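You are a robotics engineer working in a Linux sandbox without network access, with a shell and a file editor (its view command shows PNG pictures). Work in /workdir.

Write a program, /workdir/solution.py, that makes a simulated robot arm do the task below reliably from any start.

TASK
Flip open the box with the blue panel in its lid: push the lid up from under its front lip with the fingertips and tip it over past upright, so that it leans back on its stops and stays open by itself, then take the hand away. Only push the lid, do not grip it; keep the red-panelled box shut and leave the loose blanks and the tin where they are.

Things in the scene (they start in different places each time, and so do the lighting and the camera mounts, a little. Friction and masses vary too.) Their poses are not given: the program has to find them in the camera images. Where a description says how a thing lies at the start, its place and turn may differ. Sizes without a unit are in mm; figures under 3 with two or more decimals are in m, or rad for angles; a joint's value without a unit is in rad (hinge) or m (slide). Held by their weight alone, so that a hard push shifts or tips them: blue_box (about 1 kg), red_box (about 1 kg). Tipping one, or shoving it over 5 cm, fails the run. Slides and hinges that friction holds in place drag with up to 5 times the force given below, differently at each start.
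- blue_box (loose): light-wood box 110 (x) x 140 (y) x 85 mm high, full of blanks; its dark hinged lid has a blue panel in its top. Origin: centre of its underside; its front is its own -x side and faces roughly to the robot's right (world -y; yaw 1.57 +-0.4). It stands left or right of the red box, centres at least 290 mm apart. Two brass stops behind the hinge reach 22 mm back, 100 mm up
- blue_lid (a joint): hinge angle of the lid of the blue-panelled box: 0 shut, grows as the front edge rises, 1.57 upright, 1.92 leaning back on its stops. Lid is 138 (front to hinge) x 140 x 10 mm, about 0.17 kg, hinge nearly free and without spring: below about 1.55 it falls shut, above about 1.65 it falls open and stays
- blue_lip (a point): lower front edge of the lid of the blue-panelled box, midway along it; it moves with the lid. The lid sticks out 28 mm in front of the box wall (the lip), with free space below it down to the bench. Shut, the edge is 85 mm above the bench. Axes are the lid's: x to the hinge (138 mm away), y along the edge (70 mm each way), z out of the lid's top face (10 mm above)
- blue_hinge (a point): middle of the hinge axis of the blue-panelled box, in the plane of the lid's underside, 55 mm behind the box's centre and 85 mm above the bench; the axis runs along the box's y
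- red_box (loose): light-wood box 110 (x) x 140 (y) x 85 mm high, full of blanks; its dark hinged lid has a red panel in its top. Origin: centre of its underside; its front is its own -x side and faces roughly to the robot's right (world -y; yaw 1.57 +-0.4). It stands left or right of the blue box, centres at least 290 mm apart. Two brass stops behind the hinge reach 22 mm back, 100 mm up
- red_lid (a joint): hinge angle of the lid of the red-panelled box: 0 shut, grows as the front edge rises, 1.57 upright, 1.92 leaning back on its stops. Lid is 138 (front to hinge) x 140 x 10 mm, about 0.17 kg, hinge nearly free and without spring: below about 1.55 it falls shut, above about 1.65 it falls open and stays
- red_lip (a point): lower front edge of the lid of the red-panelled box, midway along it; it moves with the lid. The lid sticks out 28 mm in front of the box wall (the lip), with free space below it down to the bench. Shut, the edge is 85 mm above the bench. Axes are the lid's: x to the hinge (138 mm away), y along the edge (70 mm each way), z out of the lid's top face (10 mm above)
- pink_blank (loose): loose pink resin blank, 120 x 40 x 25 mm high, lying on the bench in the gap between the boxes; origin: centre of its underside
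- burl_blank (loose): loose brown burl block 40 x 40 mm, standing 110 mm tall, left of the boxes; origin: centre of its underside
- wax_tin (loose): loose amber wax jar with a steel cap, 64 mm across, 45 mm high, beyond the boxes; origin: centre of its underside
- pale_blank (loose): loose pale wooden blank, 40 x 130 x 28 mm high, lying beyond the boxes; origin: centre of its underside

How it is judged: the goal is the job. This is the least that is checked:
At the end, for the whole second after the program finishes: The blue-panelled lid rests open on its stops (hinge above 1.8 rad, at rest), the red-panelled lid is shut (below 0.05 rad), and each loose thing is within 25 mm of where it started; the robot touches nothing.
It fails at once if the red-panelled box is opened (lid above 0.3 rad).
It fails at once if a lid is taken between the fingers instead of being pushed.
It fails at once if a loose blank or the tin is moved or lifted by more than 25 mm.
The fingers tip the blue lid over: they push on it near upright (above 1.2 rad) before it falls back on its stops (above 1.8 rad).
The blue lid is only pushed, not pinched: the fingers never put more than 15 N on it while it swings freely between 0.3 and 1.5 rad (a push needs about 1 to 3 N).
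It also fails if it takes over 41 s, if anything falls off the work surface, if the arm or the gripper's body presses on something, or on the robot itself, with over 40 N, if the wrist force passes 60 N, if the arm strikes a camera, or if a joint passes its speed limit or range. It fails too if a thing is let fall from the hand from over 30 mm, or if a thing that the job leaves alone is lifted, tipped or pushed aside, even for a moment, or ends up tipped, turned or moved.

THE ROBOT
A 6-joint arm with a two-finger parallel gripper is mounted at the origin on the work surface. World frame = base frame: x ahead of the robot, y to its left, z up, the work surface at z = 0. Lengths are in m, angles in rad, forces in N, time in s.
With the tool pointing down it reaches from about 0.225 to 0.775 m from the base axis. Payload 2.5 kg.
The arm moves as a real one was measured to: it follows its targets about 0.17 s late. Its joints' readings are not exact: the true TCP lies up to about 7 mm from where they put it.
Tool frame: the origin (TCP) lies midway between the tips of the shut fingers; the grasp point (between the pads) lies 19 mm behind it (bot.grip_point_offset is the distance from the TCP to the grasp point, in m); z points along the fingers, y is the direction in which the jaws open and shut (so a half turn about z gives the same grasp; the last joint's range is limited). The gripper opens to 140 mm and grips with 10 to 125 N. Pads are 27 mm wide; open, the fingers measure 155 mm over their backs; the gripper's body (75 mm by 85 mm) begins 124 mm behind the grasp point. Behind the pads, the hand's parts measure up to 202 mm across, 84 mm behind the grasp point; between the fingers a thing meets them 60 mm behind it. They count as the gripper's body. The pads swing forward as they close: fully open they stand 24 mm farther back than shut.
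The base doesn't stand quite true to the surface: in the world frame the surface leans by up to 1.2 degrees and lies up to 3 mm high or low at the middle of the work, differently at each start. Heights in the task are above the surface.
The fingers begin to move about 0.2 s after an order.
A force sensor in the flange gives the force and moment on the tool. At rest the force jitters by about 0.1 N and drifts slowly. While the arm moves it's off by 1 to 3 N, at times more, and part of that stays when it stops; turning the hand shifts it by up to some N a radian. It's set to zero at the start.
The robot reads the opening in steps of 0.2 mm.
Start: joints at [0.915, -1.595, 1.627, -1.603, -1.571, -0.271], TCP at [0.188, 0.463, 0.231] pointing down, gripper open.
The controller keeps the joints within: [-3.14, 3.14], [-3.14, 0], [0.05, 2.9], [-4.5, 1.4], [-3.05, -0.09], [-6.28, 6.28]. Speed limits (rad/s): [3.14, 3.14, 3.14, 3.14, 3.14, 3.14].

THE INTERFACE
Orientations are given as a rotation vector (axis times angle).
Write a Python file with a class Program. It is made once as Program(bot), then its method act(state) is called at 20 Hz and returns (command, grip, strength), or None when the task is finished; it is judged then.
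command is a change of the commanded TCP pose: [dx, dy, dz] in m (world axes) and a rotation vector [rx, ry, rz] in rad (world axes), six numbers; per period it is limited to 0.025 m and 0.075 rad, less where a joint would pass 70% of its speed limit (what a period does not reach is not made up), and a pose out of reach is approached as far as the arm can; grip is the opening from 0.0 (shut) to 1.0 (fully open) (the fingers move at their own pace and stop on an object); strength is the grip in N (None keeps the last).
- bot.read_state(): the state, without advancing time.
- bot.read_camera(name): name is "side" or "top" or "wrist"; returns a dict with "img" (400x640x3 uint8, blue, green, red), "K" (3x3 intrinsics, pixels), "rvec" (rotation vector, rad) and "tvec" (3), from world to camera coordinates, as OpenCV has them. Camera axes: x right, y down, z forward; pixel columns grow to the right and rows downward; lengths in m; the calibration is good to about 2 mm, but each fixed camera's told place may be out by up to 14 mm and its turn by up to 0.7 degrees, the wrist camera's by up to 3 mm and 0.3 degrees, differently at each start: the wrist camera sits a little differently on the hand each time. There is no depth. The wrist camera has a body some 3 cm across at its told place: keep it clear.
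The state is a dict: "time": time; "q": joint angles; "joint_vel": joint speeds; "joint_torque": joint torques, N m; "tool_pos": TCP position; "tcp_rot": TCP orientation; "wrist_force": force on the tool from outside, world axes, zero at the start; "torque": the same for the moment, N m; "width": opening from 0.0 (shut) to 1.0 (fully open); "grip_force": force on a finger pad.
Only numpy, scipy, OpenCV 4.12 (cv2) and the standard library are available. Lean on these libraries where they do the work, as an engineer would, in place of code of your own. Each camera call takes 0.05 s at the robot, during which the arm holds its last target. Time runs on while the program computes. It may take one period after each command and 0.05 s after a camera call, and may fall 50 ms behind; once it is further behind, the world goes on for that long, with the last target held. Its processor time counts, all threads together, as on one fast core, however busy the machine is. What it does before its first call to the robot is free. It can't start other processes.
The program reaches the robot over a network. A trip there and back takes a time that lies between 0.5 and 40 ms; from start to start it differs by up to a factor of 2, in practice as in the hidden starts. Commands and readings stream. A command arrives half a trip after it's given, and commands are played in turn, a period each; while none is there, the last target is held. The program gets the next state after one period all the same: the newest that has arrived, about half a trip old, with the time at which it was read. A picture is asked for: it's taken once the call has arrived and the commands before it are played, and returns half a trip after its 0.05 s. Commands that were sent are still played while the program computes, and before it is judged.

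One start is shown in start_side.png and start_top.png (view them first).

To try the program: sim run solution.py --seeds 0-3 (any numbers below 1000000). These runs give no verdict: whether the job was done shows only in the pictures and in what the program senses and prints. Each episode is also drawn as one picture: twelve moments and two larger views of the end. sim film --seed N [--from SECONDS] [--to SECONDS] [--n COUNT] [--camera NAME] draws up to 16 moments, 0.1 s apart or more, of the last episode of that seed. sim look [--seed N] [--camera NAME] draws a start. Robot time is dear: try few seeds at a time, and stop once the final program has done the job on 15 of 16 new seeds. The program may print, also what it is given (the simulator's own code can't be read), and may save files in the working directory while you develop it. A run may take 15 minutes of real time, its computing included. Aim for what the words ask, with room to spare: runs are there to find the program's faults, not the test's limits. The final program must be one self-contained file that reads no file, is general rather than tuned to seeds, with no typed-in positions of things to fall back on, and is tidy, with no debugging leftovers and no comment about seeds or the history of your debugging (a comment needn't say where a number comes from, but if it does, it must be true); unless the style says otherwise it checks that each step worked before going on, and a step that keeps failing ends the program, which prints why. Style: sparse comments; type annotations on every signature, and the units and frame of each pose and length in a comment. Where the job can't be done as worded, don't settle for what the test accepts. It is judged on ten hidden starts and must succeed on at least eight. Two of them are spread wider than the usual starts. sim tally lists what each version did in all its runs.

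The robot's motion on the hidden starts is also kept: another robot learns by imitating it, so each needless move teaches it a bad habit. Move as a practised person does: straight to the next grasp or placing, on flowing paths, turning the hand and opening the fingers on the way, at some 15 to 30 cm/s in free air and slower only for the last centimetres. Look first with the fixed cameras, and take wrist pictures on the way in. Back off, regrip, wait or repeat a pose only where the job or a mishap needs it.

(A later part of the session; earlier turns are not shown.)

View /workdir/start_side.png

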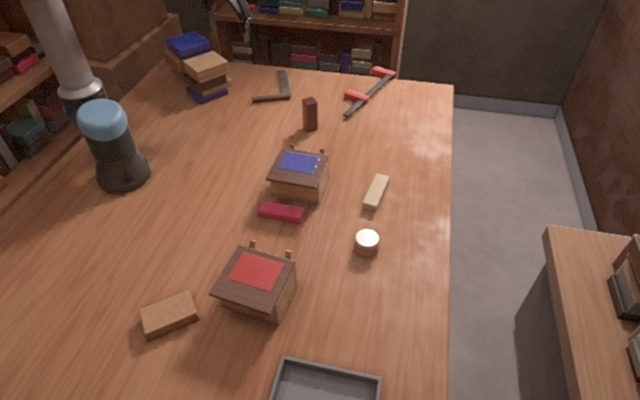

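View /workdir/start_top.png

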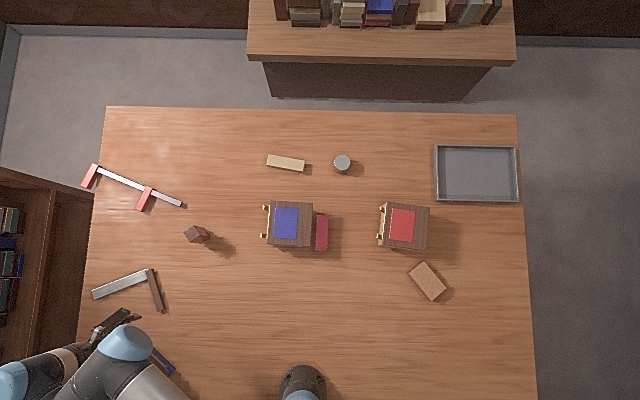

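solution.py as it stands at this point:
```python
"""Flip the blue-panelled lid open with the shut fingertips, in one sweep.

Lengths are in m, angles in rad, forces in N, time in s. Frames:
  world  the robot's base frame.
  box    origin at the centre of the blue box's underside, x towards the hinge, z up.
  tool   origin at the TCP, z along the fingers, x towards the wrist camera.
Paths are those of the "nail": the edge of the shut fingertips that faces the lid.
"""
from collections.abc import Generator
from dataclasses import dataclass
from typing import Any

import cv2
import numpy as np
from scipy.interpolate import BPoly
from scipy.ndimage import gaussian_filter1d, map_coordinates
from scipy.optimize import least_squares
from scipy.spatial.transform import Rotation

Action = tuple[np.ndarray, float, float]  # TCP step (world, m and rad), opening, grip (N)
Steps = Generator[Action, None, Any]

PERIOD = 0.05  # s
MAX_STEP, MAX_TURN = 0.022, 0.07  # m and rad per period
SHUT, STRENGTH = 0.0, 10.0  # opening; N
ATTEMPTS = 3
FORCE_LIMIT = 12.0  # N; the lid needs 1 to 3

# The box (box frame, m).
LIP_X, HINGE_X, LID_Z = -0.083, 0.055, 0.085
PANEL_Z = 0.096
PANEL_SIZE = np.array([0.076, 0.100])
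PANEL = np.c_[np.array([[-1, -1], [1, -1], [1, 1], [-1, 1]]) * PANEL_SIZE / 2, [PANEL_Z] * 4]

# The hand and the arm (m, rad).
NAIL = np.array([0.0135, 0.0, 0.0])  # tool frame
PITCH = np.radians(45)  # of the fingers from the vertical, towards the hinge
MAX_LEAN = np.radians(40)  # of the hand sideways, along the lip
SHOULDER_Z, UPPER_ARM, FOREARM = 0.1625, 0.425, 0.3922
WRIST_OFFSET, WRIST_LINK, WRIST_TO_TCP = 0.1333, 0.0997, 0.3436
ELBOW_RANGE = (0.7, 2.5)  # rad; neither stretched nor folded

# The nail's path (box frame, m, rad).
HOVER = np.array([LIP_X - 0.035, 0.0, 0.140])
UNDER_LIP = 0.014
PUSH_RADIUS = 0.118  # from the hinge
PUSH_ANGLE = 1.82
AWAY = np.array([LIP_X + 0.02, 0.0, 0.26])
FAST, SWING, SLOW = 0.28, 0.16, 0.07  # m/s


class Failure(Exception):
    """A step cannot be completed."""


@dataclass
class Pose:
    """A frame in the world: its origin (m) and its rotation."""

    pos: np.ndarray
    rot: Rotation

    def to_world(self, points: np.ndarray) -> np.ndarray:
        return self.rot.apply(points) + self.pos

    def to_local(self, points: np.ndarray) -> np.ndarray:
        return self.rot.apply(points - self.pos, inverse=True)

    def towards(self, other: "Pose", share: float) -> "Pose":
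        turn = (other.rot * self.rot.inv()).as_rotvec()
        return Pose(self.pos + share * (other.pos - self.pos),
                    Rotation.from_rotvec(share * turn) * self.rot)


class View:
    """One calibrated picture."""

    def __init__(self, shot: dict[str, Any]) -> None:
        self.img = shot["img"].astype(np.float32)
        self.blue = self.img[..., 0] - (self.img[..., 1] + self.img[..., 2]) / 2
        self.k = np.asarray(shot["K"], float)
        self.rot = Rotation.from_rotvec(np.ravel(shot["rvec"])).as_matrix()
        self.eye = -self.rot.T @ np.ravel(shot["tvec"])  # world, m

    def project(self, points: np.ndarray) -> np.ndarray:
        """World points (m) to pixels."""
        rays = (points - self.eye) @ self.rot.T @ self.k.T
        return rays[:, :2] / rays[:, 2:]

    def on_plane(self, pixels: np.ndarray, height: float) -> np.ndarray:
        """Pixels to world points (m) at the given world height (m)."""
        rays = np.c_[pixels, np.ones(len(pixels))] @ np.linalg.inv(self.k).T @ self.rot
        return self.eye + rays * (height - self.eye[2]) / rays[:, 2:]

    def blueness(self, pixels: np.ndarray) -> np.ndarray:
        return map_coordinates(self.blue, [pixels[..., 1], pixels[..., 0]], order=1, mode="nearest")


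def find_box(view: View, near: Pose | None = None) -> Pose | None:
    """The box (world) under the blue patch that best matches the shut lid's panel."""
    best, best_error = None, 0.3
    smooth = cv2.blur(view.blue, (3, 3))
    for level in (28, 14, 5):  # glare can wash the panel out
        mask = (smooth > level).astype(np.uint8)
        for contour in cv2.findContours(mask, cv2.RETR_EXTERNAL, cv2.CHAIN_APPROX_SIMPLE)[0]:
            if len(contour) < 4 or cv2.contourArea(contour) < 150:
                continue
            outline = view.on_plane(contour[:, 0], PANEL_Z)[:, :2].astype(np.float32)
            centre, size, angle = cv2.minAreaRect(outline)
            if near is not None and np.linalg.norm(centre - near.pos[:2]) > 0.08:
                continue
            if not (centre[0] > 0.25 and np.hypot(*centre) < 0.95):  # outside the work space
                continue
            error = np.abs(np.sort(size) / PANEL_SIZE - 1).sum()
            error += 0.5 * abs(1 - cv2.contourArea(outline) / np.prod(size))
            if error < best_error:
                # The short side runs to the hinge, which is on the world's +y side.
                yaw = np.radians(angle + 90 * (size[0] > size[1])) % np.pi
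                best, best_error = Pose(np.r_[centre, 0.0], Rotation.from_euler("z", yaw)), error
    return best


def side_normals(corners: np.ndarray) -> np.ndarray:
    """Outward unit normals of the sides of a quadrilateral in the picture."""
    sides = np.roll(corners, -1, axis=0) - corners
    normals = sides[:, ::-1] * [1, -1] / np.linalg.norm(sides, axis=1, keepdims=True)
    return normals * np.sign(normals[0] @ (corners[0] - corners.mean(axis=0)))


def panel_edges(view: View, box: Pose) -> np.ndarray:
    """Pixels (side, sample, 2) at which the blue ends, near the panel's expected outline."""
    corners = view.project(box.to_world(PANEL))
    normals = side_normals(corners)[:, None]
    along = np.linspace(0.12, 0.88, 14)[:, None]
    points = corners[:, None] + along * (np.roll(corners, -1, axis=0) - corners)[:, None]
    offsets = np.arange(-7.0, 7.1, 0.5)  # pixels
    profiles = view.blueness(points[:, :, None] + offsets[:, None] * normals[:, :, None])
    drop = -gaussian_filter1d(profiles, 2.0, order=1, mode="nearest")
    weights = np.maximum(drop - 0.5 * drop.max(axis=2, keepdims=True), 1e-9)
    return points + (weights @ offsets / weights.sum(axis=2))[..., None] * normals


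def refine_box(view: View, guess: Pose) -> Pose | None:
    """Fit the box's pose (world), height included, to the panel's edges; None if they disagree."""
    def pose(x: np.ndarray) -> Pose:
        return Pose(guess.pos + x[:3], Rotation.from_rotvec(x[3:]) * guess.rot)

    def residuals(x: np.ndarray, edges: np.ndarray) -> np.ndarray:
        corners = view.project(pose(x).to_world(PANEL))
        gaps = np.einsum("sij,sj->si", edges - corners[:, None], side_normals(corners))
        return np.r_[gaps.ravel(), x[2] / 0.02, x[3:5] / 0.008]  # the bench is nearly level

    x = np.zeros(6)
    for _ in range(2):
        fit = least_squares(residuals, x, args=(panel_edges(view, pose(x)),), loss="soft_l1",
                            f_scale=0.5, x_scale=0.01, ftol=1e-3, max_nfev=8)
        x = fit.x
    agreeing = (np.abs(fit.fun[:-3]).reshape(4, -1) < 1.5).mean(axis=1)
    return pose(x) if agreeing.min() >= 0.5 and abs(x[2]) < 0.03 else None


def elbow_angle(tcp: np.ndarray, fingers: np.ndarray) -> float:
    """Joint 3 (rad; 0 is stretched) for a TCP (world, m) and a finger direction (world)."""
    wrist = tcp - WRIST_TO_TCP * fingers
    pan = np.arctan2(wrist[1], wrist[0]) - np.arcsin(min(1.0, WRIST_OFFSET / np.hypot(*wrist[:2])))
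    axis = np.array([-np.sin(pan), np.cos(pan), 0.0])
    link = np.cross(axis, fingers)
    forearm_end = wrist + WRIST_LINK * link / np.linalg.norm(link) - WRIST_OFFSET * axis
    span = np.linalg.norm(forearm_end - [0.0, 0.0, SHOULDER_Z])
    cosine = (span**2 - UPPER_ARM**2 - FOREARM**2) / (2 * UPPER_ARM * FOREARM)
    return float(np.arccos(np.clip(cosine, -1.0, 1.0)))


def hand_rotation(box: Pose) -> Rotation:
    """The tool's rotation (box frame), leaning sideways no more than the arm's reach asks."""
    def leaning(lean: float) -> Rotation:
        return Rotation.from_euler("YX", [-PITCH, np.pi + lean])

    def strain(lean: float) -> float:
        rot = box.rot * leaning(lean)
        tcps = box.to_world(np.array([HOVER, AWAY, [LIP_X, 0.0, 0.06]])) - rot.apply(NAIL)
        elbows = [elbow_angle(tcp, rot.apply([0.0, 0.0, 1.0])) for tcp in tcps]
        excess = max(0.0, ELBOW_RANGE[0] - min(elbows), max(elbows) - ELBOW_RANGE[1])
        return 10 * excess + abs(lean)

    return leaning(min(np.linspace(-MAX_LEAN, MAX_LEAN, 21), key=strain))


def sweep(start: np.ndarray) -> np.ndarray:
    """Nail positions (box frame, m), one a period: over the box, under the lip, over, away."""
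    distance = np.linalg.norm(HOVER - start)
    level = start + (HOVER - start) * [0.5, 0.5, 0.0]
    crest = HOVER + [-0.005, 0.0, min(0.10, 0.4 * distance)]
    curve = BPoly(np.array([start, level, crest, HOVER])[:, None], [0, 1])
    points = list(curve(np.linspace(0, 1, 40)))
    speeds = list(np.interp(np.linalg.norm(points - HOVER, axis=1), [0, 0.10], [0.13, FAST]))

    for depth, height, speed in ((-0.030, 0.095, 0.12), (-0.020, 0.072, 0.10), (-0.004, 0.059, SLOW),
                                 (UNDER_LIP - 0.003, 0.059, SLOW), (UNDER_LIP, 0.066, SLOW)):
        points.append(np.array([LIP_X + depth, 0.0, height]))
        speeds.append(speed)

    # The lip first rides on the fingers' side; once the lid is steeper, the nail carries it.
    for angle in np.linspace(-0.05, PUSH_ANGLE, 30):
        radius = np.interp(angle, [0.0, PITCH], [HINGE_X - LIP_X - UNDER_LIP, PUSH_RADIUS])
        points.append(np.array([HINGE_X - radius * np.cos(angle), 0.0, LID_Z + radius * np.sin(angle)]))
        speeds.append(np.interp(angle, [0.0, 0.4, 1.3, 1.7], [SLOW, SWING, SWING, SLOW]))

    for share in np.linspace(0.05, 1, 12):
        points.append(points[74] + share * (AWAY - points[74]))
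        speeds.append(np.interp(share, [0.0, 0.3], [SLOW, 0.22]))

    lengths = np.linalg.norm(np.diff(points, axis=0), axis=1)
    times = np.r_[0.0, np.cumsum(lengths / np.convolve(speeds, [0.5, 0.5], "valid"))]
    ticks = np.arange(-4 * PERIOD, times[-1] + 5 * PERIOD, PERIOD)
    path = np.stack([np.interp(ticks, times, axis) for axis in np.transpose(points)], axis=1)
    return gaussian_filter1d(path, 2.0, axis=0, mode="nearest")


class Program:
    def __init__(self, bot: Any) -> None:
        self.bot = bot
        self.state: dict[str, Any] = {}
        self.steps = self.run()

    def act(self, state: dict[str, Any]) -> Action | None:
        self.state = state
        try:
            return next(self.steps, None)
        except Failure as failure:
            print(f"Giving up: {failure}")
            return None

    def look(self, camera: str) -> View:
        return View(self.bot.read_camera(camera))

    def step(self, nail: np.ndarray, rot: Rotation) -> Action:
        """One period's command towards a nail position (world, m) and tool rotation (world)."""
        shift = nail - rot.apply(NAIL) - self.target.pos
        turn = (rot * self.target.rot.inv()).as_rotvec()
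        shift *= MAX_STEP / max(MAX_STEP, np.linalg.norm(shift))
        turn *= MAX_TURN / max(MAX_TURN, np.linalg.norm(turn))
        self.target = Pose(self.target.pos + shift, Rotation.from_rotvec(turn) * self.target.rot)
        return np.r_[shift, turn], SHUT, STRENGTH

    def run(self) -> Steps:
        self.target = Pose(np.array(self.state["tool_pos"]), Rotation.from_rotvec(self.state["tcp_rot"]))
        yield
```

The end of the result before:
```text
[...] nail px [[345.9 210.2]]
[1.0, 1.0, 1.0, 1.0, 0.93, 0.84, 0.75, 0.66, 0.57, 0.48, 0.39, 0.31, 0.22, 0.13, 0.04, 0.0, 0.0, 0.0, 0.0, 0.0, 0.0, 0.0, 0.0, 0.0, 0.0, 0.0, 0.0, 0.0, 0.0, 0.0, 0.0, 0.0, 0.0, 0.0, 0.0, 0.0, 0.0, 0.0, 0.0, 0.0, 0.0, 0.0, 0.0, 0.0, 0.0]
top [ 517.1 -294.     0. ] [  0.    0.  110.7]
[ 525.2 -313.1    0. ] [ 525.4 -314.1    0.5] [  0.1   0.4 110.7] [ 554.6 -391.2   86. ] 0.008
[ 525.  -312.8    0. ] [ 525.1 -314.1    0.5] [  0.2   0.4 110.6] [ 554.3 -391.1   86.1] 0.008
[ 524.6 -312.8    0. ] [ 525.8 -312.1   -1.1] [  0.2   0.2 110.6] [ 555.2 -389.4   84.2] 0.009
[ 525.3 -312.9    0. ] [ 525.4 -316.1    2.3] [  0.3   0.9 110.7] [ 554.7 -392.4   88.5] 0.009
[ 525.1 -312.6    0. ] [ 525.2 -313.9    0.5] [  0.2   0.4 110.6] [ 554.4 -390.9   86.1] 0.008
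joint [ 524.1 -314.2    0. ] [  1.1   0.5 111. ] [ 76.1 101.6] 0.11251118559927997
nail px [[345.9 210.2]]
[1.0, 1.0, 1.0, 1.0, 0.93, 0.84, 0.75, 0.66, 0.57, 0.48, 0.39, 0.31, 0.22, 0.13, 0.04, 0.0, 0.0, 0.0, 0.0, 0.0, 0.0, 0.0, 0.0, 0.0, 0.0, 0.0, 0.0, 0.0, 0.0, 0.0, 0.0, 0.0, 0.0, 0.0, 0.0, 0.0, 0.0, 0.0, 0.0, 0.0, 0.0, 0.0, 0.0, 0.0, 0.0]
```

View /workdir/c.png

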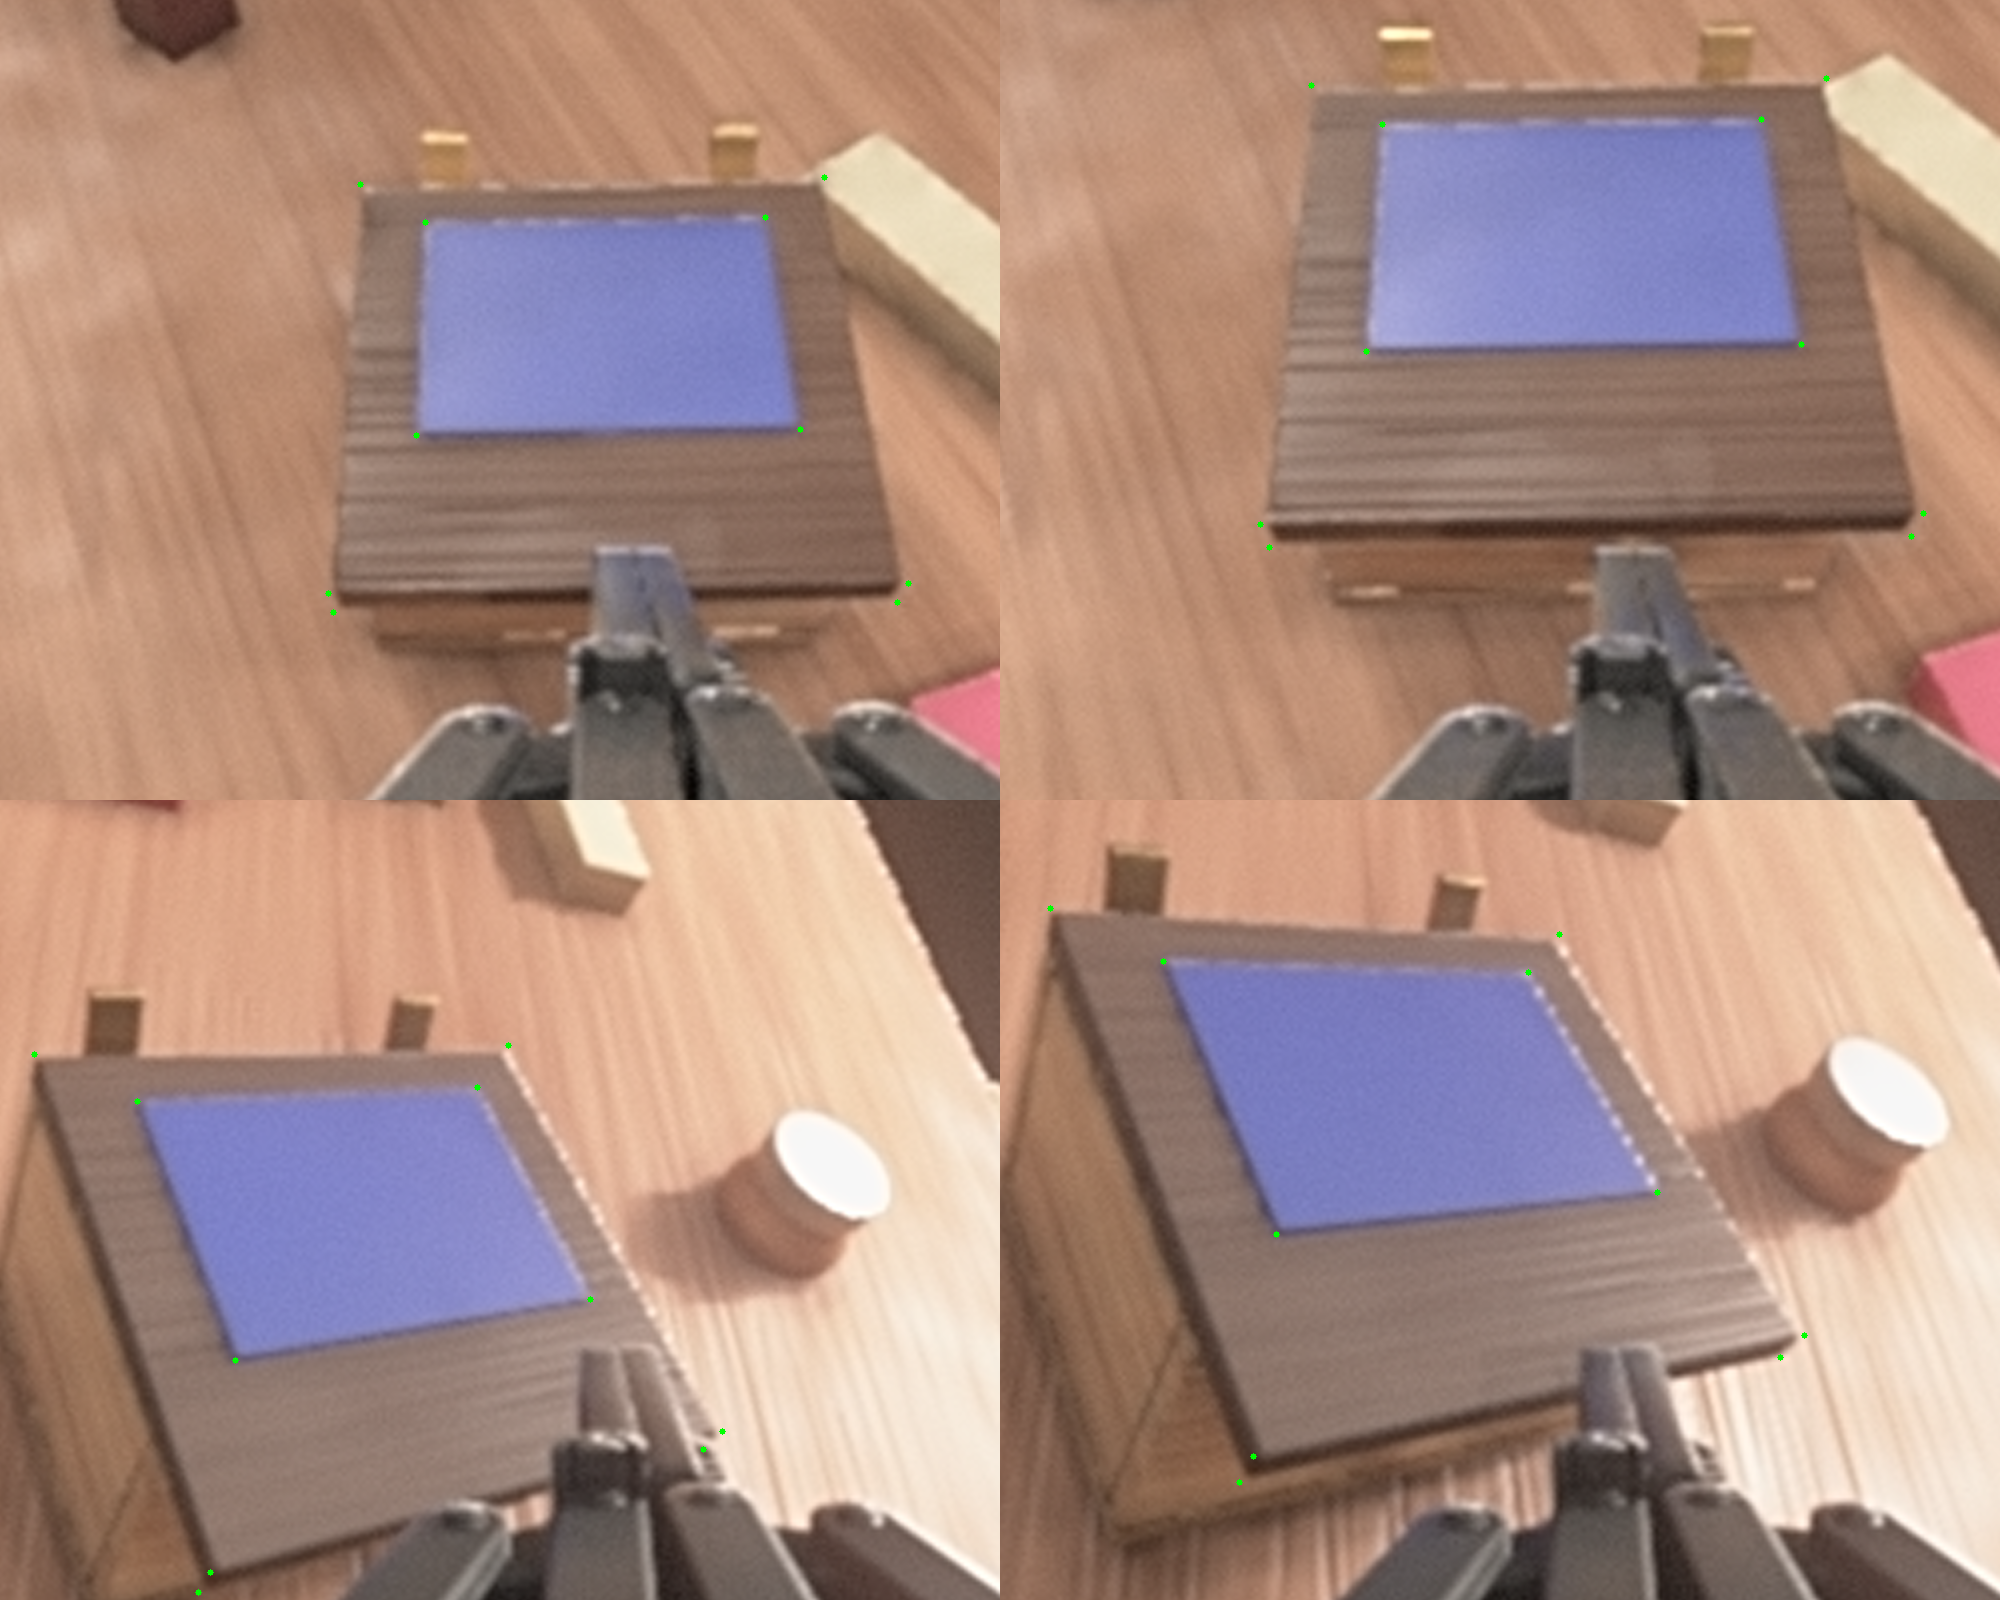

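```bash
cd /workdir; python3 - <<'E'
s=open('solution.py').read()
s=s.replace("[0.076, 0.100]","[0.0765, 0.1012]")
s=s.replace("""    for share in np.linspace(0.05, 1, 12):
        points.append(points[74] + share * (AWAY - points[74]))
""","""    apex = points[-1]
    for share in np.linspace(0.05, 1, 12):
        points.append(apex + share * (AWAY - apex))
""")
s=s.replace('''class Program:
''','''def ease(share: float) -> float:
    share = min(1.0, share)
    return share * share * (3 - 2 * share)


def lid_is_open(view: View, box: Pose) -> bool:
    return True


class Program:
''')
s=s[:s.index("    def run(self)")]+'''    def glide(self, goal: np.ndarray) -> Steps:
        """Move the nail straight to a point (world, m) and let the arm settle."""
        start = self.target.to_world(NAIL)
        periods = 4 + int(np.linalg.norm(goal - start) / (SWING * PERIOD))
        for i in range(1, periods + 5):
            yield self.step(start + ease(i / periods) * (goal - start), self.target.rot)

    def locate(self) -> Pose:
        """The box (world), roughly, from the fixed cameras."""
        for camera in ("top", "side") * ATTEMPTS:
            box = find_box(self.look(camera))
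            if box is not None:
                return box
        raise Failure("the fixed cameras show no shut lid with a blue panel")

    def approach(self, box: Pose, path: np.ndarray) -> Steps:
        """Follow a nail path (box frame, m), turning the hand to its working tilt on the way."""
        start, goal = self.target, Pose(self.target.pos, box.rot * hand_rotation(box))
        for i, point in enumerate(path, 1):
            yield self.step(box.to_world(point), start.towards(goal, ease(i / len(path))).rot)

    def sight(self, rough: Pose) -> Steps:
        """The box (world), exactly, from the wrist camera; moves only if a picture is no good."""
        station = self.target.to_world(NAIL)
        for shift in (None, [0.0, 0.06, 0.03], [0.0, -0.06, 0.03]):  # box frame, m
            if shift is not None:
                yield from self.glide(station + rough.rot.apply(shift))
            view = self.look("wrist")
            guess = find_box(view, rough)
            box = refine_box(view, guess) if guess is not None else None
            if box is not None:
                if shift is not None:
                    yield from self.glide(station)
                return box
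        raise Failure("the wrist camera cannot make out the blue panel")

    def flip(self, rough: Pose, box: Pose, path: np.ndarray) -> Steps:
        """Follow a nail path (box frame, m), merging from the rough box pose onto the exact one.

        Returns False, after backing out the way it came, if the hand meets too much force.
        """
        hand = rough.rot.inv() * self.target.rot
        rest_force = np.array(self.state["wrist_force"])
        trail = []
        for i, point in enumerate(path, 1):
            if np.linalg.norm(self.state["wrist_force"] - rest_force) > FORCE_LIMIT:
                for nail, rot in reversed(trail):
                    yield self.step(nail, rot)
                yield from self.glide(box.to_world(AWAY))
                return False
            frame = rough.towards(box, ease(i / MERGE_PERIODS))
            trail.append((frame.to_world(point), frame.rot * hand))
            yield self.step(*trail[-1])
        return True

    def run(self) -> Steps:
        self.target = Pose(np.array(self.state["tool_pos"]), Rotation.from_rotvec(self.state["tcp_rot"]))
        box = self.locate()
        for _ in range(ATTEMPTS):
            rough = box
            path = sweep(rough.to_local(self.target.to_world(NAIL)))
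            hover = int(np.argmax((path[:, 2] < HOVER[2]) & (path[:, 0] < LIP_X)))
            yield from self.approach(rough, path[:hover])
            box = yield from self.sight(rough)
            if not (yield from self.flip(rough, box, path[hover:])):
                print("The hand met too much force and backed out.")
            elif lid_is_open(self.look("wrist"), box):
                print("The blue lid stands open.")
                return
            else:
                print("The blue lid did not stay open.")
        raise Failure(f"the blue lid is not open after {ATTEMPTS} attempts")
'''
s=s.replace("ATTEMPTS = 3\n","ATTEMPTS = 3\nMERGE_PERIODS = 9  # over which the wrist camera's correction is worked in\n")
open('solution.py','w').write(s)
E
cat > wrap.txt <<'E'

import pickle as _p, time as _t
_Base=Program
class Program(_Base):
    def __init__(s,bot):
        super().__init__(bot);s.log=[];s.shots=[];s.info={}
    def look(s,c):
        d=s.bot.read_camera(c);s.shots.append((c,s.state['time'],d));return View(d)
    def flip(s,rough,box,path):
        s.info=dict(rough=(rough.pos,rough.rot.as_rotvec()),box=(box.pos,box.rot.as_rotvec()))
        print('box',(box.pos*1000).round(1),box.rot.as_euler('xyz').round(3),'corr',(box.to_local(rough.pos)*1000).round(1))
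        return (yield from super().flip(rough,box,path))
    def act(s,st):
        a=super().act(st);s.log.append((st,s.target.pos))
        if a is None:
            for c in('top','side'):s.look(c)
            _p.dump((s.info,s.shots,s.log),open(f'/workdir/d/r{_t.time_ns()}.pkl','wb'))
        return a
E
cat solution.py wrap.txt > dev.py; sim run dev.py --seeds 0-1
```

```text
seed 0: ran (8.51 s)
  peaks (forces smoothed over 0.04 s; joint_speed as a share of its limit): {'wrist_N': 3.36, 'joint_speed': 0.43}
  printed:
    box [527.4  55.4   3.1] [-0.    -0.     1.195] corr [ 5.9 -8.2 -3.1]
    The blue lid stands open.
seed 1: ran (9.76 s)
  peaks (forces smoothed over 0.04 s; joint_speed as a share of its limit): {'wrist_N': 2.63, 'joint_speed': 0.5}
  printed:
    box [ 526.1 -311.8   -1.9] [0.003 0.003 1.932] corr [19.8  2.1  2. ]
    The blue lid stands open.
seed 0 drawn, picture: /workdir/pics/film_18_0.png
seed 1 drawn, picture: /workdir/pics/film_18_1.png
2 run
```

View /workdir/pics/film_18_0.png

```bash
cd /workdir; cat > e.py <<'E'
from solution import *
import pickle,glob,sys
np.set_printoptions(precision=1,suppress=True,linewidth=150)
D=[pickle.load(open(f,'rb')) for f in sorted(glob.glob('d/r*.pkl'))[-2:]]
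cv2.imwrite('w.png',np.vstack([np.hstack([s[2]['img'] for s in d[1][-3:]]) for d in D]))
info,shots,log=D[0]
b=Pose(info['box'][0],Rotation.from_rotvec(info['box'][1]));pp=None
for st,t in log:
    n=b.to_local(st['tool_pos']+Rotation.from_rotvec(st['tcp_rot']).apply(NAIL))
    v=0 if pp is None else np.linalg.norm(n-pp[0])/max(1e-3,st['time']-pp[1]);pp=n,st['time']
    print(f"{st['time']:.2f}",(n-[LIP_X,0,0])*1000,f"v {v:.2f} ang {np.arctan2(n[2]-LID_Z,HINGE_X-n[0]):.2f}",b.rot.inv().apply(st['wrist_force']),round(st['grip_force'],1))
E
python3 e.py
```

View /workdir/w.png

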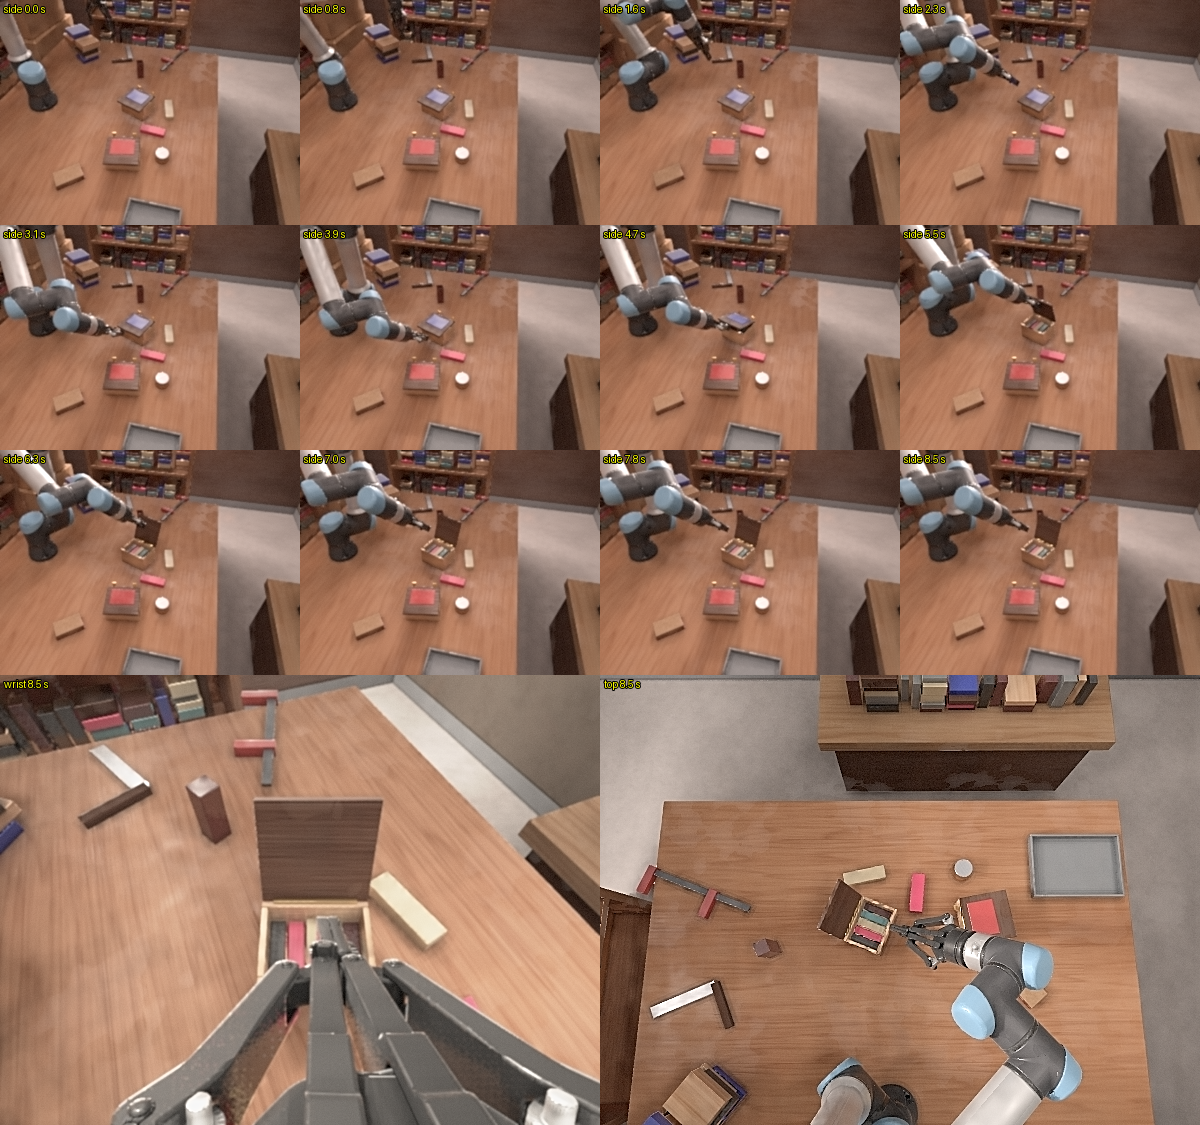

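```text
0.00 [351.5 465.6 228.1] v 0.00 ang 2.55 [0. 0. 0.] 0.0
0.10 [351.5 465.6 228.1] v 0.00 ang 2.55 [-0.1 -0.   0.1] 0.0
0.15 [351.5 465.5 228.1] v 0.00 ang 2.55 [ 0.2  0.2 -0.1] 0.0
0.20 [351.4 465.4 228.1] v 0.00 ang 2.55 [ 0.1  0.6 -0.3] 0.0
0.25 [351.1 465.  228.1] v 0.01 ang 2.55 [ 0.1  0.4 -0.1] 0.0
0.30 [350.4 464.2 228. ] v 0.02 ang 2.55 [ 0.4  0.9 -0.3] 0.0
0.35 [349.  462.5 228.1] v 0.04 ang 2.55 [1.7 1.2 0.1] 0.0
0.40 [346.5 459.3 228.1] v 0.08 ang 2.54 [1.1 1.5 0.2] 0.0
0.45 [342.8 454.6 228.1] v 0.12 ang 2.53 [1.3 1.  0.3] 0.0
0.50 [337.7 448.1 228.2] v 0.16 ang 2.52 [1.  1.1 0.2] 0.0
0.55 [331.4 440.2 228.3] v 0.20 ang 2.50 [ 1.   1.1 -0.8] 0.0
0.60 [324.2 431.1 228.4] v 0.23 ang 2.49 [0.2 1.1 0.2] 0.0
0.65 [316.3 421.2 228.5] v 0.25 ang 2.46 [1.3 1.1 0.5] 0.0
0.70 [308.  410.9 228.6] v 0.26 ang 2.44 [0.1 1.1 0.4] 0.0
0.75 [299.5 400.3 228.7] v 0.27 ang 2.41 [-0.4  1.1  1.3] 0.0
0.80 [290.9 389.6 228.7] v 0.28 ang 2.39 [0.4 0.9 0.4] 0.0
0.85 [282.1 378.8 228.8] v 0.28 ang 2.36 [-0.3 -0.2  0.9] 0.0
0.90 [273.3 368.  228.8] v 0.28 ang 2.33 [-0.1  0.5  0.7] 0.0
0.95 [264.4 357.2 228.7] v 0.28 ang 2.29 [-0.6  0.4  0.5] 0.0
1.00 [255.6 346.4 228.7] v 0.28 ang 2.26 [0.5 0.3 0.4] 0.0
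1.05 [246.7 335.6 228.6] v 0.28 ang 2.22 [0.2 0.3 1.2] 0.0
1.10 [237.8 324.8 228.5] v 0.28 ang 2.18 [0.3 0.2 1. ] 0.0
1.15 [228.9 314.  228.3] v 0.28 ang 2.14 [ 0.4 -0.2  1.3] 0.0
1.20 [220.1 303.2 228.1] v 0.28 ang 2.09 [ 1.2 -0.2  1.1] 0.0
1.25 [211.2 292.5 227.9] v 0.28 ang 2.04 [0.  0.5 1.7] 0.0
1.30 [202.4 281.7 227.6] v 0.28 ang 2.00 [-0.3  0.9  1.6] 0.0
1.35 [193.6 271.  227.3] v 0.28 ang 1.94 [0.3 0.6 1. ] 0.0
1.40 [184.8 260.2 226.9] v 0.28 ang 1.89 [1.1 0.6 1.6] 0.0
1.45 [176.  249.4 226.5] v 0.28 ang 1.83 [-0.8  0.1  2.1] 0.0
1.50 [167.3 238.7 226. ] v 0.28 ang 1.78 [0.8 0.5 2.2] 0.0
1.55 [158.5 227.9 225.5] v 0.28 ang 1.72 [0.3 0.4 2.5] 0.0
1.60 [149.8 217.1 224.9] v 0.28 ang 1.65 [0.7 0.5 2.4] 0.0
1.65 [141.1 206.2 224.4] v 0.28 ang 1.59 [0.7 0.3 3.2] 0.0
1.70 [132.4 195.4 223.7] v 0.28 ang 1.53 [-0.3  0.2  2.6] 0.0
1.75 [123.6 184.5 223. ] v 0.28 ang 1.47 [0.4 0.3 2.4] 0.0
1.80 [114.9 173.7 222.2] v 0.28 ang 1.40 [-0.3  0.7  2.8] 0.0
1.85 [106.1 162.8 221.3] v 0.28 ang 1.34 [-0.  -0.4  2.7] 0.0
1.90 [ 97.3 152.  220.3] v 0.28 ang 1.28 [-0.4 -0.2  3.3] 0.0
1.95 [ 88.6 141.1 219.1] v 0.28 ang 1.22 [ 0.  -0.8  3.1] 0.0
2.00 [ 79.8 130.3 217.8] v 0.28 ang 1.16 [-0.8  0.2  3.7] 0.0
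2.05 [ 71.  119.5 216.3] v 0.28 ang 1.10 [-0.4 -0.7  3.6] 0.0
2.10 [ 62.2 108.7 214.6] v 0.28 ang 1.04 [-0.8  0.4  4.2] 0.0
2.15 [ 53.5  98.  212.6] v 0.28 ang 0.99 [-0.4  0.8  3.4] 0.0
2.20 [ 44.8  87.4 210.3] v 0.28 ang 0.93 [-1.4  1.1  4. ] 0.0
2.25 [ 36.3  76.9 207.6] v 0.28 ang 0.88 [-0.9 -0.   4.6] 0.0
2.30 [ 27.9  66.6 204.5] v 0.27 ang 0.83 [-0.4  0.4  4.6] 0.0
2.35 [ 19.8  56.7 201. ] v 0.26 ang 0.78 [-1.3 -0.2  4.1] 0.0
2.40 [ 12.1  47.2 197.1] v 0.26 ang 0.73 [-1.1 -0.1  3.8] 0.0
2.45 [  4.9  38.4 192.7] v 0.24 ang 0.68 [-0.8  0.3  4.1] 0.0
2.50 [ -1.7  30.2 187.9] v 0.23 ang 0.63 [-1.7  0.1  4.4] 0.0
2.55 [ -7.6  22.8 182.6] v 0.22 ang 0.59 [-1.7 -0.3  4.3] 0.0
2.60 [-12.8  16.3 176.9] v 0.20 ang 0.55 [-2.2 -0.2  4.4] 0.0
2.65 [-17.2  10.7 170.7] v 0.19 ang 0.50 [-1.6 -0.7  4.4] 0.0
2.70 [-20.7   6.1 164.3] v 0.17 ang 0.46 [-1.3 -0.2  3.8] 0.0
2.81 [-25.4  -0.2 151.3] v 0.14 ang 0.39 [-1.6 -0.3  3.7] 0.0
2.86 [-26.5  -1.8 146.8] v 0.10 ang 0.36 [-1.6  0.   4.9] 0.0
2.91 [-27.3  -3.  141.9] v 0.10 ang 0.33 [-1.8 -0.7  4.8] 0.0
2.96 [-28.   -3.5 136.6] v 0.11 ang 0.30 [-1.2 -0.   4.9] 0.0
3.01 [-28.4  -3.6 131. ] v 0.11 ang 0.27 [-2.1  0.2  4.8] 0.0
3.06 [-28.9  -3.4 125.3] v 0.11 ang 0.24 [-1.3 -0.4  4.8] 0.0
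3.11 [-29.2  -2.9 119.6] v 0.11 ang 0.20 [-0.5 -0.3  4.5] 0.0
3.16 [-29.4  -2.3 113.9] v 0.11 ang 0.17 [-1.6  0.3  3.9] 0.0
3.21 [-29.3  -1.6 108.3] v 0.11 ang 0.14 [-1.9  0.2  4.3] 0.0
3.26 [-29.   -1.1 102.8] v 0.11 ang 0.11 [-1.2 -0.1  4.6] 0.0
3.31 [-28.1  -0.8  97.4] v 0.11 ang 0.07 [-1.9 -0.4  4.1] 0.0
3.36 [-26.8  -0.5  92. ] v 0.11 ang 0.04 [-2.3  0.2  4.1] 0.0
3.41 [-25.1  -0.3  87. ] v 0.11 ang 0.01 [-2.1  0.7  4.4] 0.0
3.46 [-23.1  -0.2  82.2] v 0.10 ang -0.02 [-1.3  0.4  4.8] 0.0
3.51 [-20.7  -0.2  77.8] v 0.10 ang -0.05 [-1.2 -0.1  3.7] 0.0
3.56 [-18.2  -0.1  73.9] v 0.09 ang -0.07 [-2.1 -0.2  4.1] 0.0
3.61 [-15.3  -0.1  70.5] v 0.09 ang -0.09 [-1.6  0.4  3.3] 0.0
3.66 [-12.3  -0.1  67.5] v 0.08 ang -0.12 [-1.9  0.1  3.9] 0.0
3.71 [-9.2 -0.1 65.1] v 0.08 ang -0.13 [-2.  -0.   3.9] 0.0
3.76 [-5.9 -0.  63.1] v 0.08 ang -0.15 [-1.6 -0.   4.2] 0.0
3.81 [-2.7 -0.  61.8] v 0.07 ang -0.16 [-1.8 -0.   3.6] 0.0
3.86 [ 0.5  0.  61.1] v 0.07 ang -0.17 [-1.7  0.1  4.2] 0.0
3.91 [ 3.5 -0.  61. ] v 0.06 ang -0.18 [-1.  -0.2  3.6] 0.0
3.96 [ 6.2  0.1 61.6] v 0.06 ang -0.18 [-1.3  0.2  3.9] 0.0
4.01 [ 8.5  0.1 62.9] v 0.05 ang -0.17 [-0.8  0.2  3.8] 0.0
4.06 [10.4  0.1 64.8] v 0.05 ang -0.16 [-1.1  0.1  4.3] 0.0
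4.11 [11.7  0.1 67.2] v 0.06 ang -0.14 [-1.2 -0.1  4.1] 0.0
4.16 [12.6  0.1 70.1] v 0.06 ang -0.12 [-2.  -0.2  3.9] 0.0
4.21 [13.3  0.  73.2] v 0.06 ang -0.09 [-1.3 -0.2  4. ] 0.0
4.26 [13.6  0.  76.5] v 0.07 ang -0.07 [-3.1 -0.6  3.1] 0.9
4.31 [13.8  0.  79.9] v 0.07 ang -0.04 [-4.1  0.2  2.4] 1.3
4.36 [14.1  0.  83.5] v 0.07 ang -0.01 [-4.   0.4  2.6] 1.2
4.41 [14.4 -0.  87.4] v 0.08 ang 0.02 [-3.7  0.8  3.2] 1.2
4.46 [14.9 -0.  91.5] v 0.08 ang 0.05 [-4.   0.1  3.2] 1.2
4.51 [15.6 -0.1 95.9] v 0.09 ang 0.09 [-4.5  0.2  3.1] 1.2
4.56 [ 16.5  -0.1 100.6] v 0.10 ang 0.13 [-3.6  0.2  2.9] 1.2
4.61 [ 17.7  -0.1 105.6] v 0.10 ang 0.17 [-4.3  0.6  3.6] 1.2
4.66 [ 19.3  -0.1 111. ] v 0.11 ang 0.22 [-4.8 -0.   3.6] 1.1
4.71 [ 21.3  -0.2 116.8] v 0.12 ang 0.27 [-5.1  0.2  4.2] 1.1
4.76 [ 23.7  -0.2 122.8] v 0.13 ang 0.32 [-5.2  0.1  3.8] 1.1
4.81 [ 26.6  -0.3 129.1] v 0.14 ang 0.38 [-5.3  0.2  4.1] 1.0
4.86 [ 30.   -0.3 135.5] v 0.14 ang 0.44 [-4.5 -0.1  3.8] 0.8
4.91 [ 33.9  -0.3 141.9] v 0.15 ang 0.50 [-3.7 -0.6  4.1] 0.7
4.96 [ 38.3  -0.3 148.1] v 0.15 ang 0.56 [-3.5  0.2  4.4] 0.6
5.01 [ 43.1  -0.3 154.3] v 0.16 ang 0.63 [-3.5 -0.5  4.2] 0.5
5.06 [ 48.3  -0.3 160.1] v 0.16 ang 0.70 [-3.5 -0.2  3.8] 0.5
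5.11 [ 53.8  -0.4 165.8] v 0.16 ang 0.76 [-3.5  0.7  4. ] 0.4
5.16 [ 59.6  -0.4 171.1] v 0.16 ang 0.83 [-4.1  0.9  3.5] 0.5
5.21 [ 65.7  -0.4 176. ] v 0.16 ang 0.90 [-3.5 -0.3  4. ] 0.5
5.26 [ 72.1  -0.4 180.6] v 0.16 ang 0.97 [-3.4 -0.3  4.9] 0.4
5.31 [ 78.7  -0.4 184.8] v 0.16 ang 1.03 [-3.2 -0.5  3.9] 0.4
5.36 [ 85.6  -0.4 188.6] v 0.16 ang 1.10 [-2.6  0.1  5.4] 0.4
5.41 [ 92.6  -0.4 191.8] v 0.15 ang 1.17 [-2.2  0.5  4.3] 0.3
5.46 [ 99.6  -0.4 194.6] v 0.15 ang 1.23 [-2.8  0.3  4.9] 0.3
5.51 [106.5  -0.4 196.9] v 0.15 ang 1.30 [-2.7 -0.   5.1] 0.3
5.56 [113.2  -0.3 198.7] v 0.14 ang 1.36 [-1.9 -0.3  5.4] 0.2
5.61 [119.7  -0.3 200.1] v 0.13 ang 1.41 [-1.5 -0.1  5. ] 0.2
5.66 [125.7  -0.3 201. ] v 0.12 ang 1.47 [-1.5 -0.6  4.7] 0.2
5.71 [131.4  -0.2 201.7] v 0.11 ang 1.51 [-2.  -0.8  4.9] 0.1
5.76 [136.6  -0.2 202. ] v 0.10 ang 1.56 [-1.8 -0.2  4.4] 0.1
5.81 [141.4  -0.2 202.1] v 0.10 ang 1.60 [-1.  -0.1  4.4] 0.1
5.86 [145.9  -0.1 202. ] v 0.09 ang 1.64 [-1.4 -0.2  4.5] 0.1
5.91 [149.9  -0.1 201.8] v 0.08 ang 1.67 [-1.5 -0.1  4.4] 0.0
5.96 [153.4  -0.  201.5] v 0.07 ang 1.70 [-1.   0.   4.2] 0.0
6.01 [156.2   0.  201.3] v 0.06 ang 1.73 [-0.6  0.3  4.3] 0.0
6.06 [158.1   0.1 201.3] v 0.04 ang 1.74 [-0.7  0.1  4.1] 0.0
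6.11 [158.8   0.2 201.6] v 0.01 ang 1.75 [-0.7  0.2  4.1] 0.0
6.16 [158.    0.2 202.3] v 0.02 ang 1.74 [-0.4  0.3  4. ] 0.0
6.21 [155.9   0.2 203.5] v 0.05 ang 1.72 [-0.8  0.2  3.9] 0.0
6.26 [152.3   0.1 205.1] v 0.08 ang 1.69 [-0.8  0.5  4. ] 0.0
6.31 [147.6   0.1 207.2] v 0.10 ang 1.65 [-1.   0.7  3.8] 0.0
6.36 [141.6  -0.  209.6] v 0.13 ang 1.60 [-0.8  0.   3.9] 0.0
6.41 [134.6  -0.1 212.5] v 0.15 ang 1.54 [-0.6  0.3  3.9] 0.0
6.46 [126.8  -0.2 215.7] v 0.17 ang 1.49 [-0.9  0.2  3.7] 0.0
6.51 [118.2  -0.3 219.3] v 0.19 ang 1.42 [-1.6  1.1  3.8] 0.0
6.56 [109.1  -0.4 223. ] v 0.20 ang 1.36 [-2.2  0.7  3.8] 0.0
6.61 [ 99.5  -0.5 226.9] v 0.21 ang 1.31 [-1.   0.4  3.8] 0.0
6.66 [ 89.7  -0.5 230.9] v 0.21 ang 1.25 [-0.4 -0.6  4.3] 0.0
6.71 [ 79.8  -0.6 235. ] v 0.21 ang 1.20 [-0.9 -0.4  4.6] 0.0
6.76 [ 69.9  -0.6 239.1] v 0.21 ang 1.15 [-1.5  0.3  4.6] 0.0
6.81 [ 60.3  -0.6 243.1] v 0.21 ang 1.11 [-1.9 -0.5  4.1] 0.0
6.86 [ 51.1  -0.6 246.9] v 0.20 ang 1.08 [-1.8  0.   5. ] 0.0
6.91 [ 42.8  -0.6 250.3] v 0.18 ang 1.05 [-1.7  0.9  4.9] 0.0
6.96 [ 35.8  -0.6 253.3] v 0.15 ang 1.03 [-2.3  0.4  4.6] 0.0
7.01 [ 30.4  -0.5 255.6] v 0.12 ang 1.01 [-2.3 -0.   4.8] 0.0
7.06 [ 26.5  -0.4 257.2] v 0.09 ang 1.00 [-1.9  0.3  4.7] 0.0
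```

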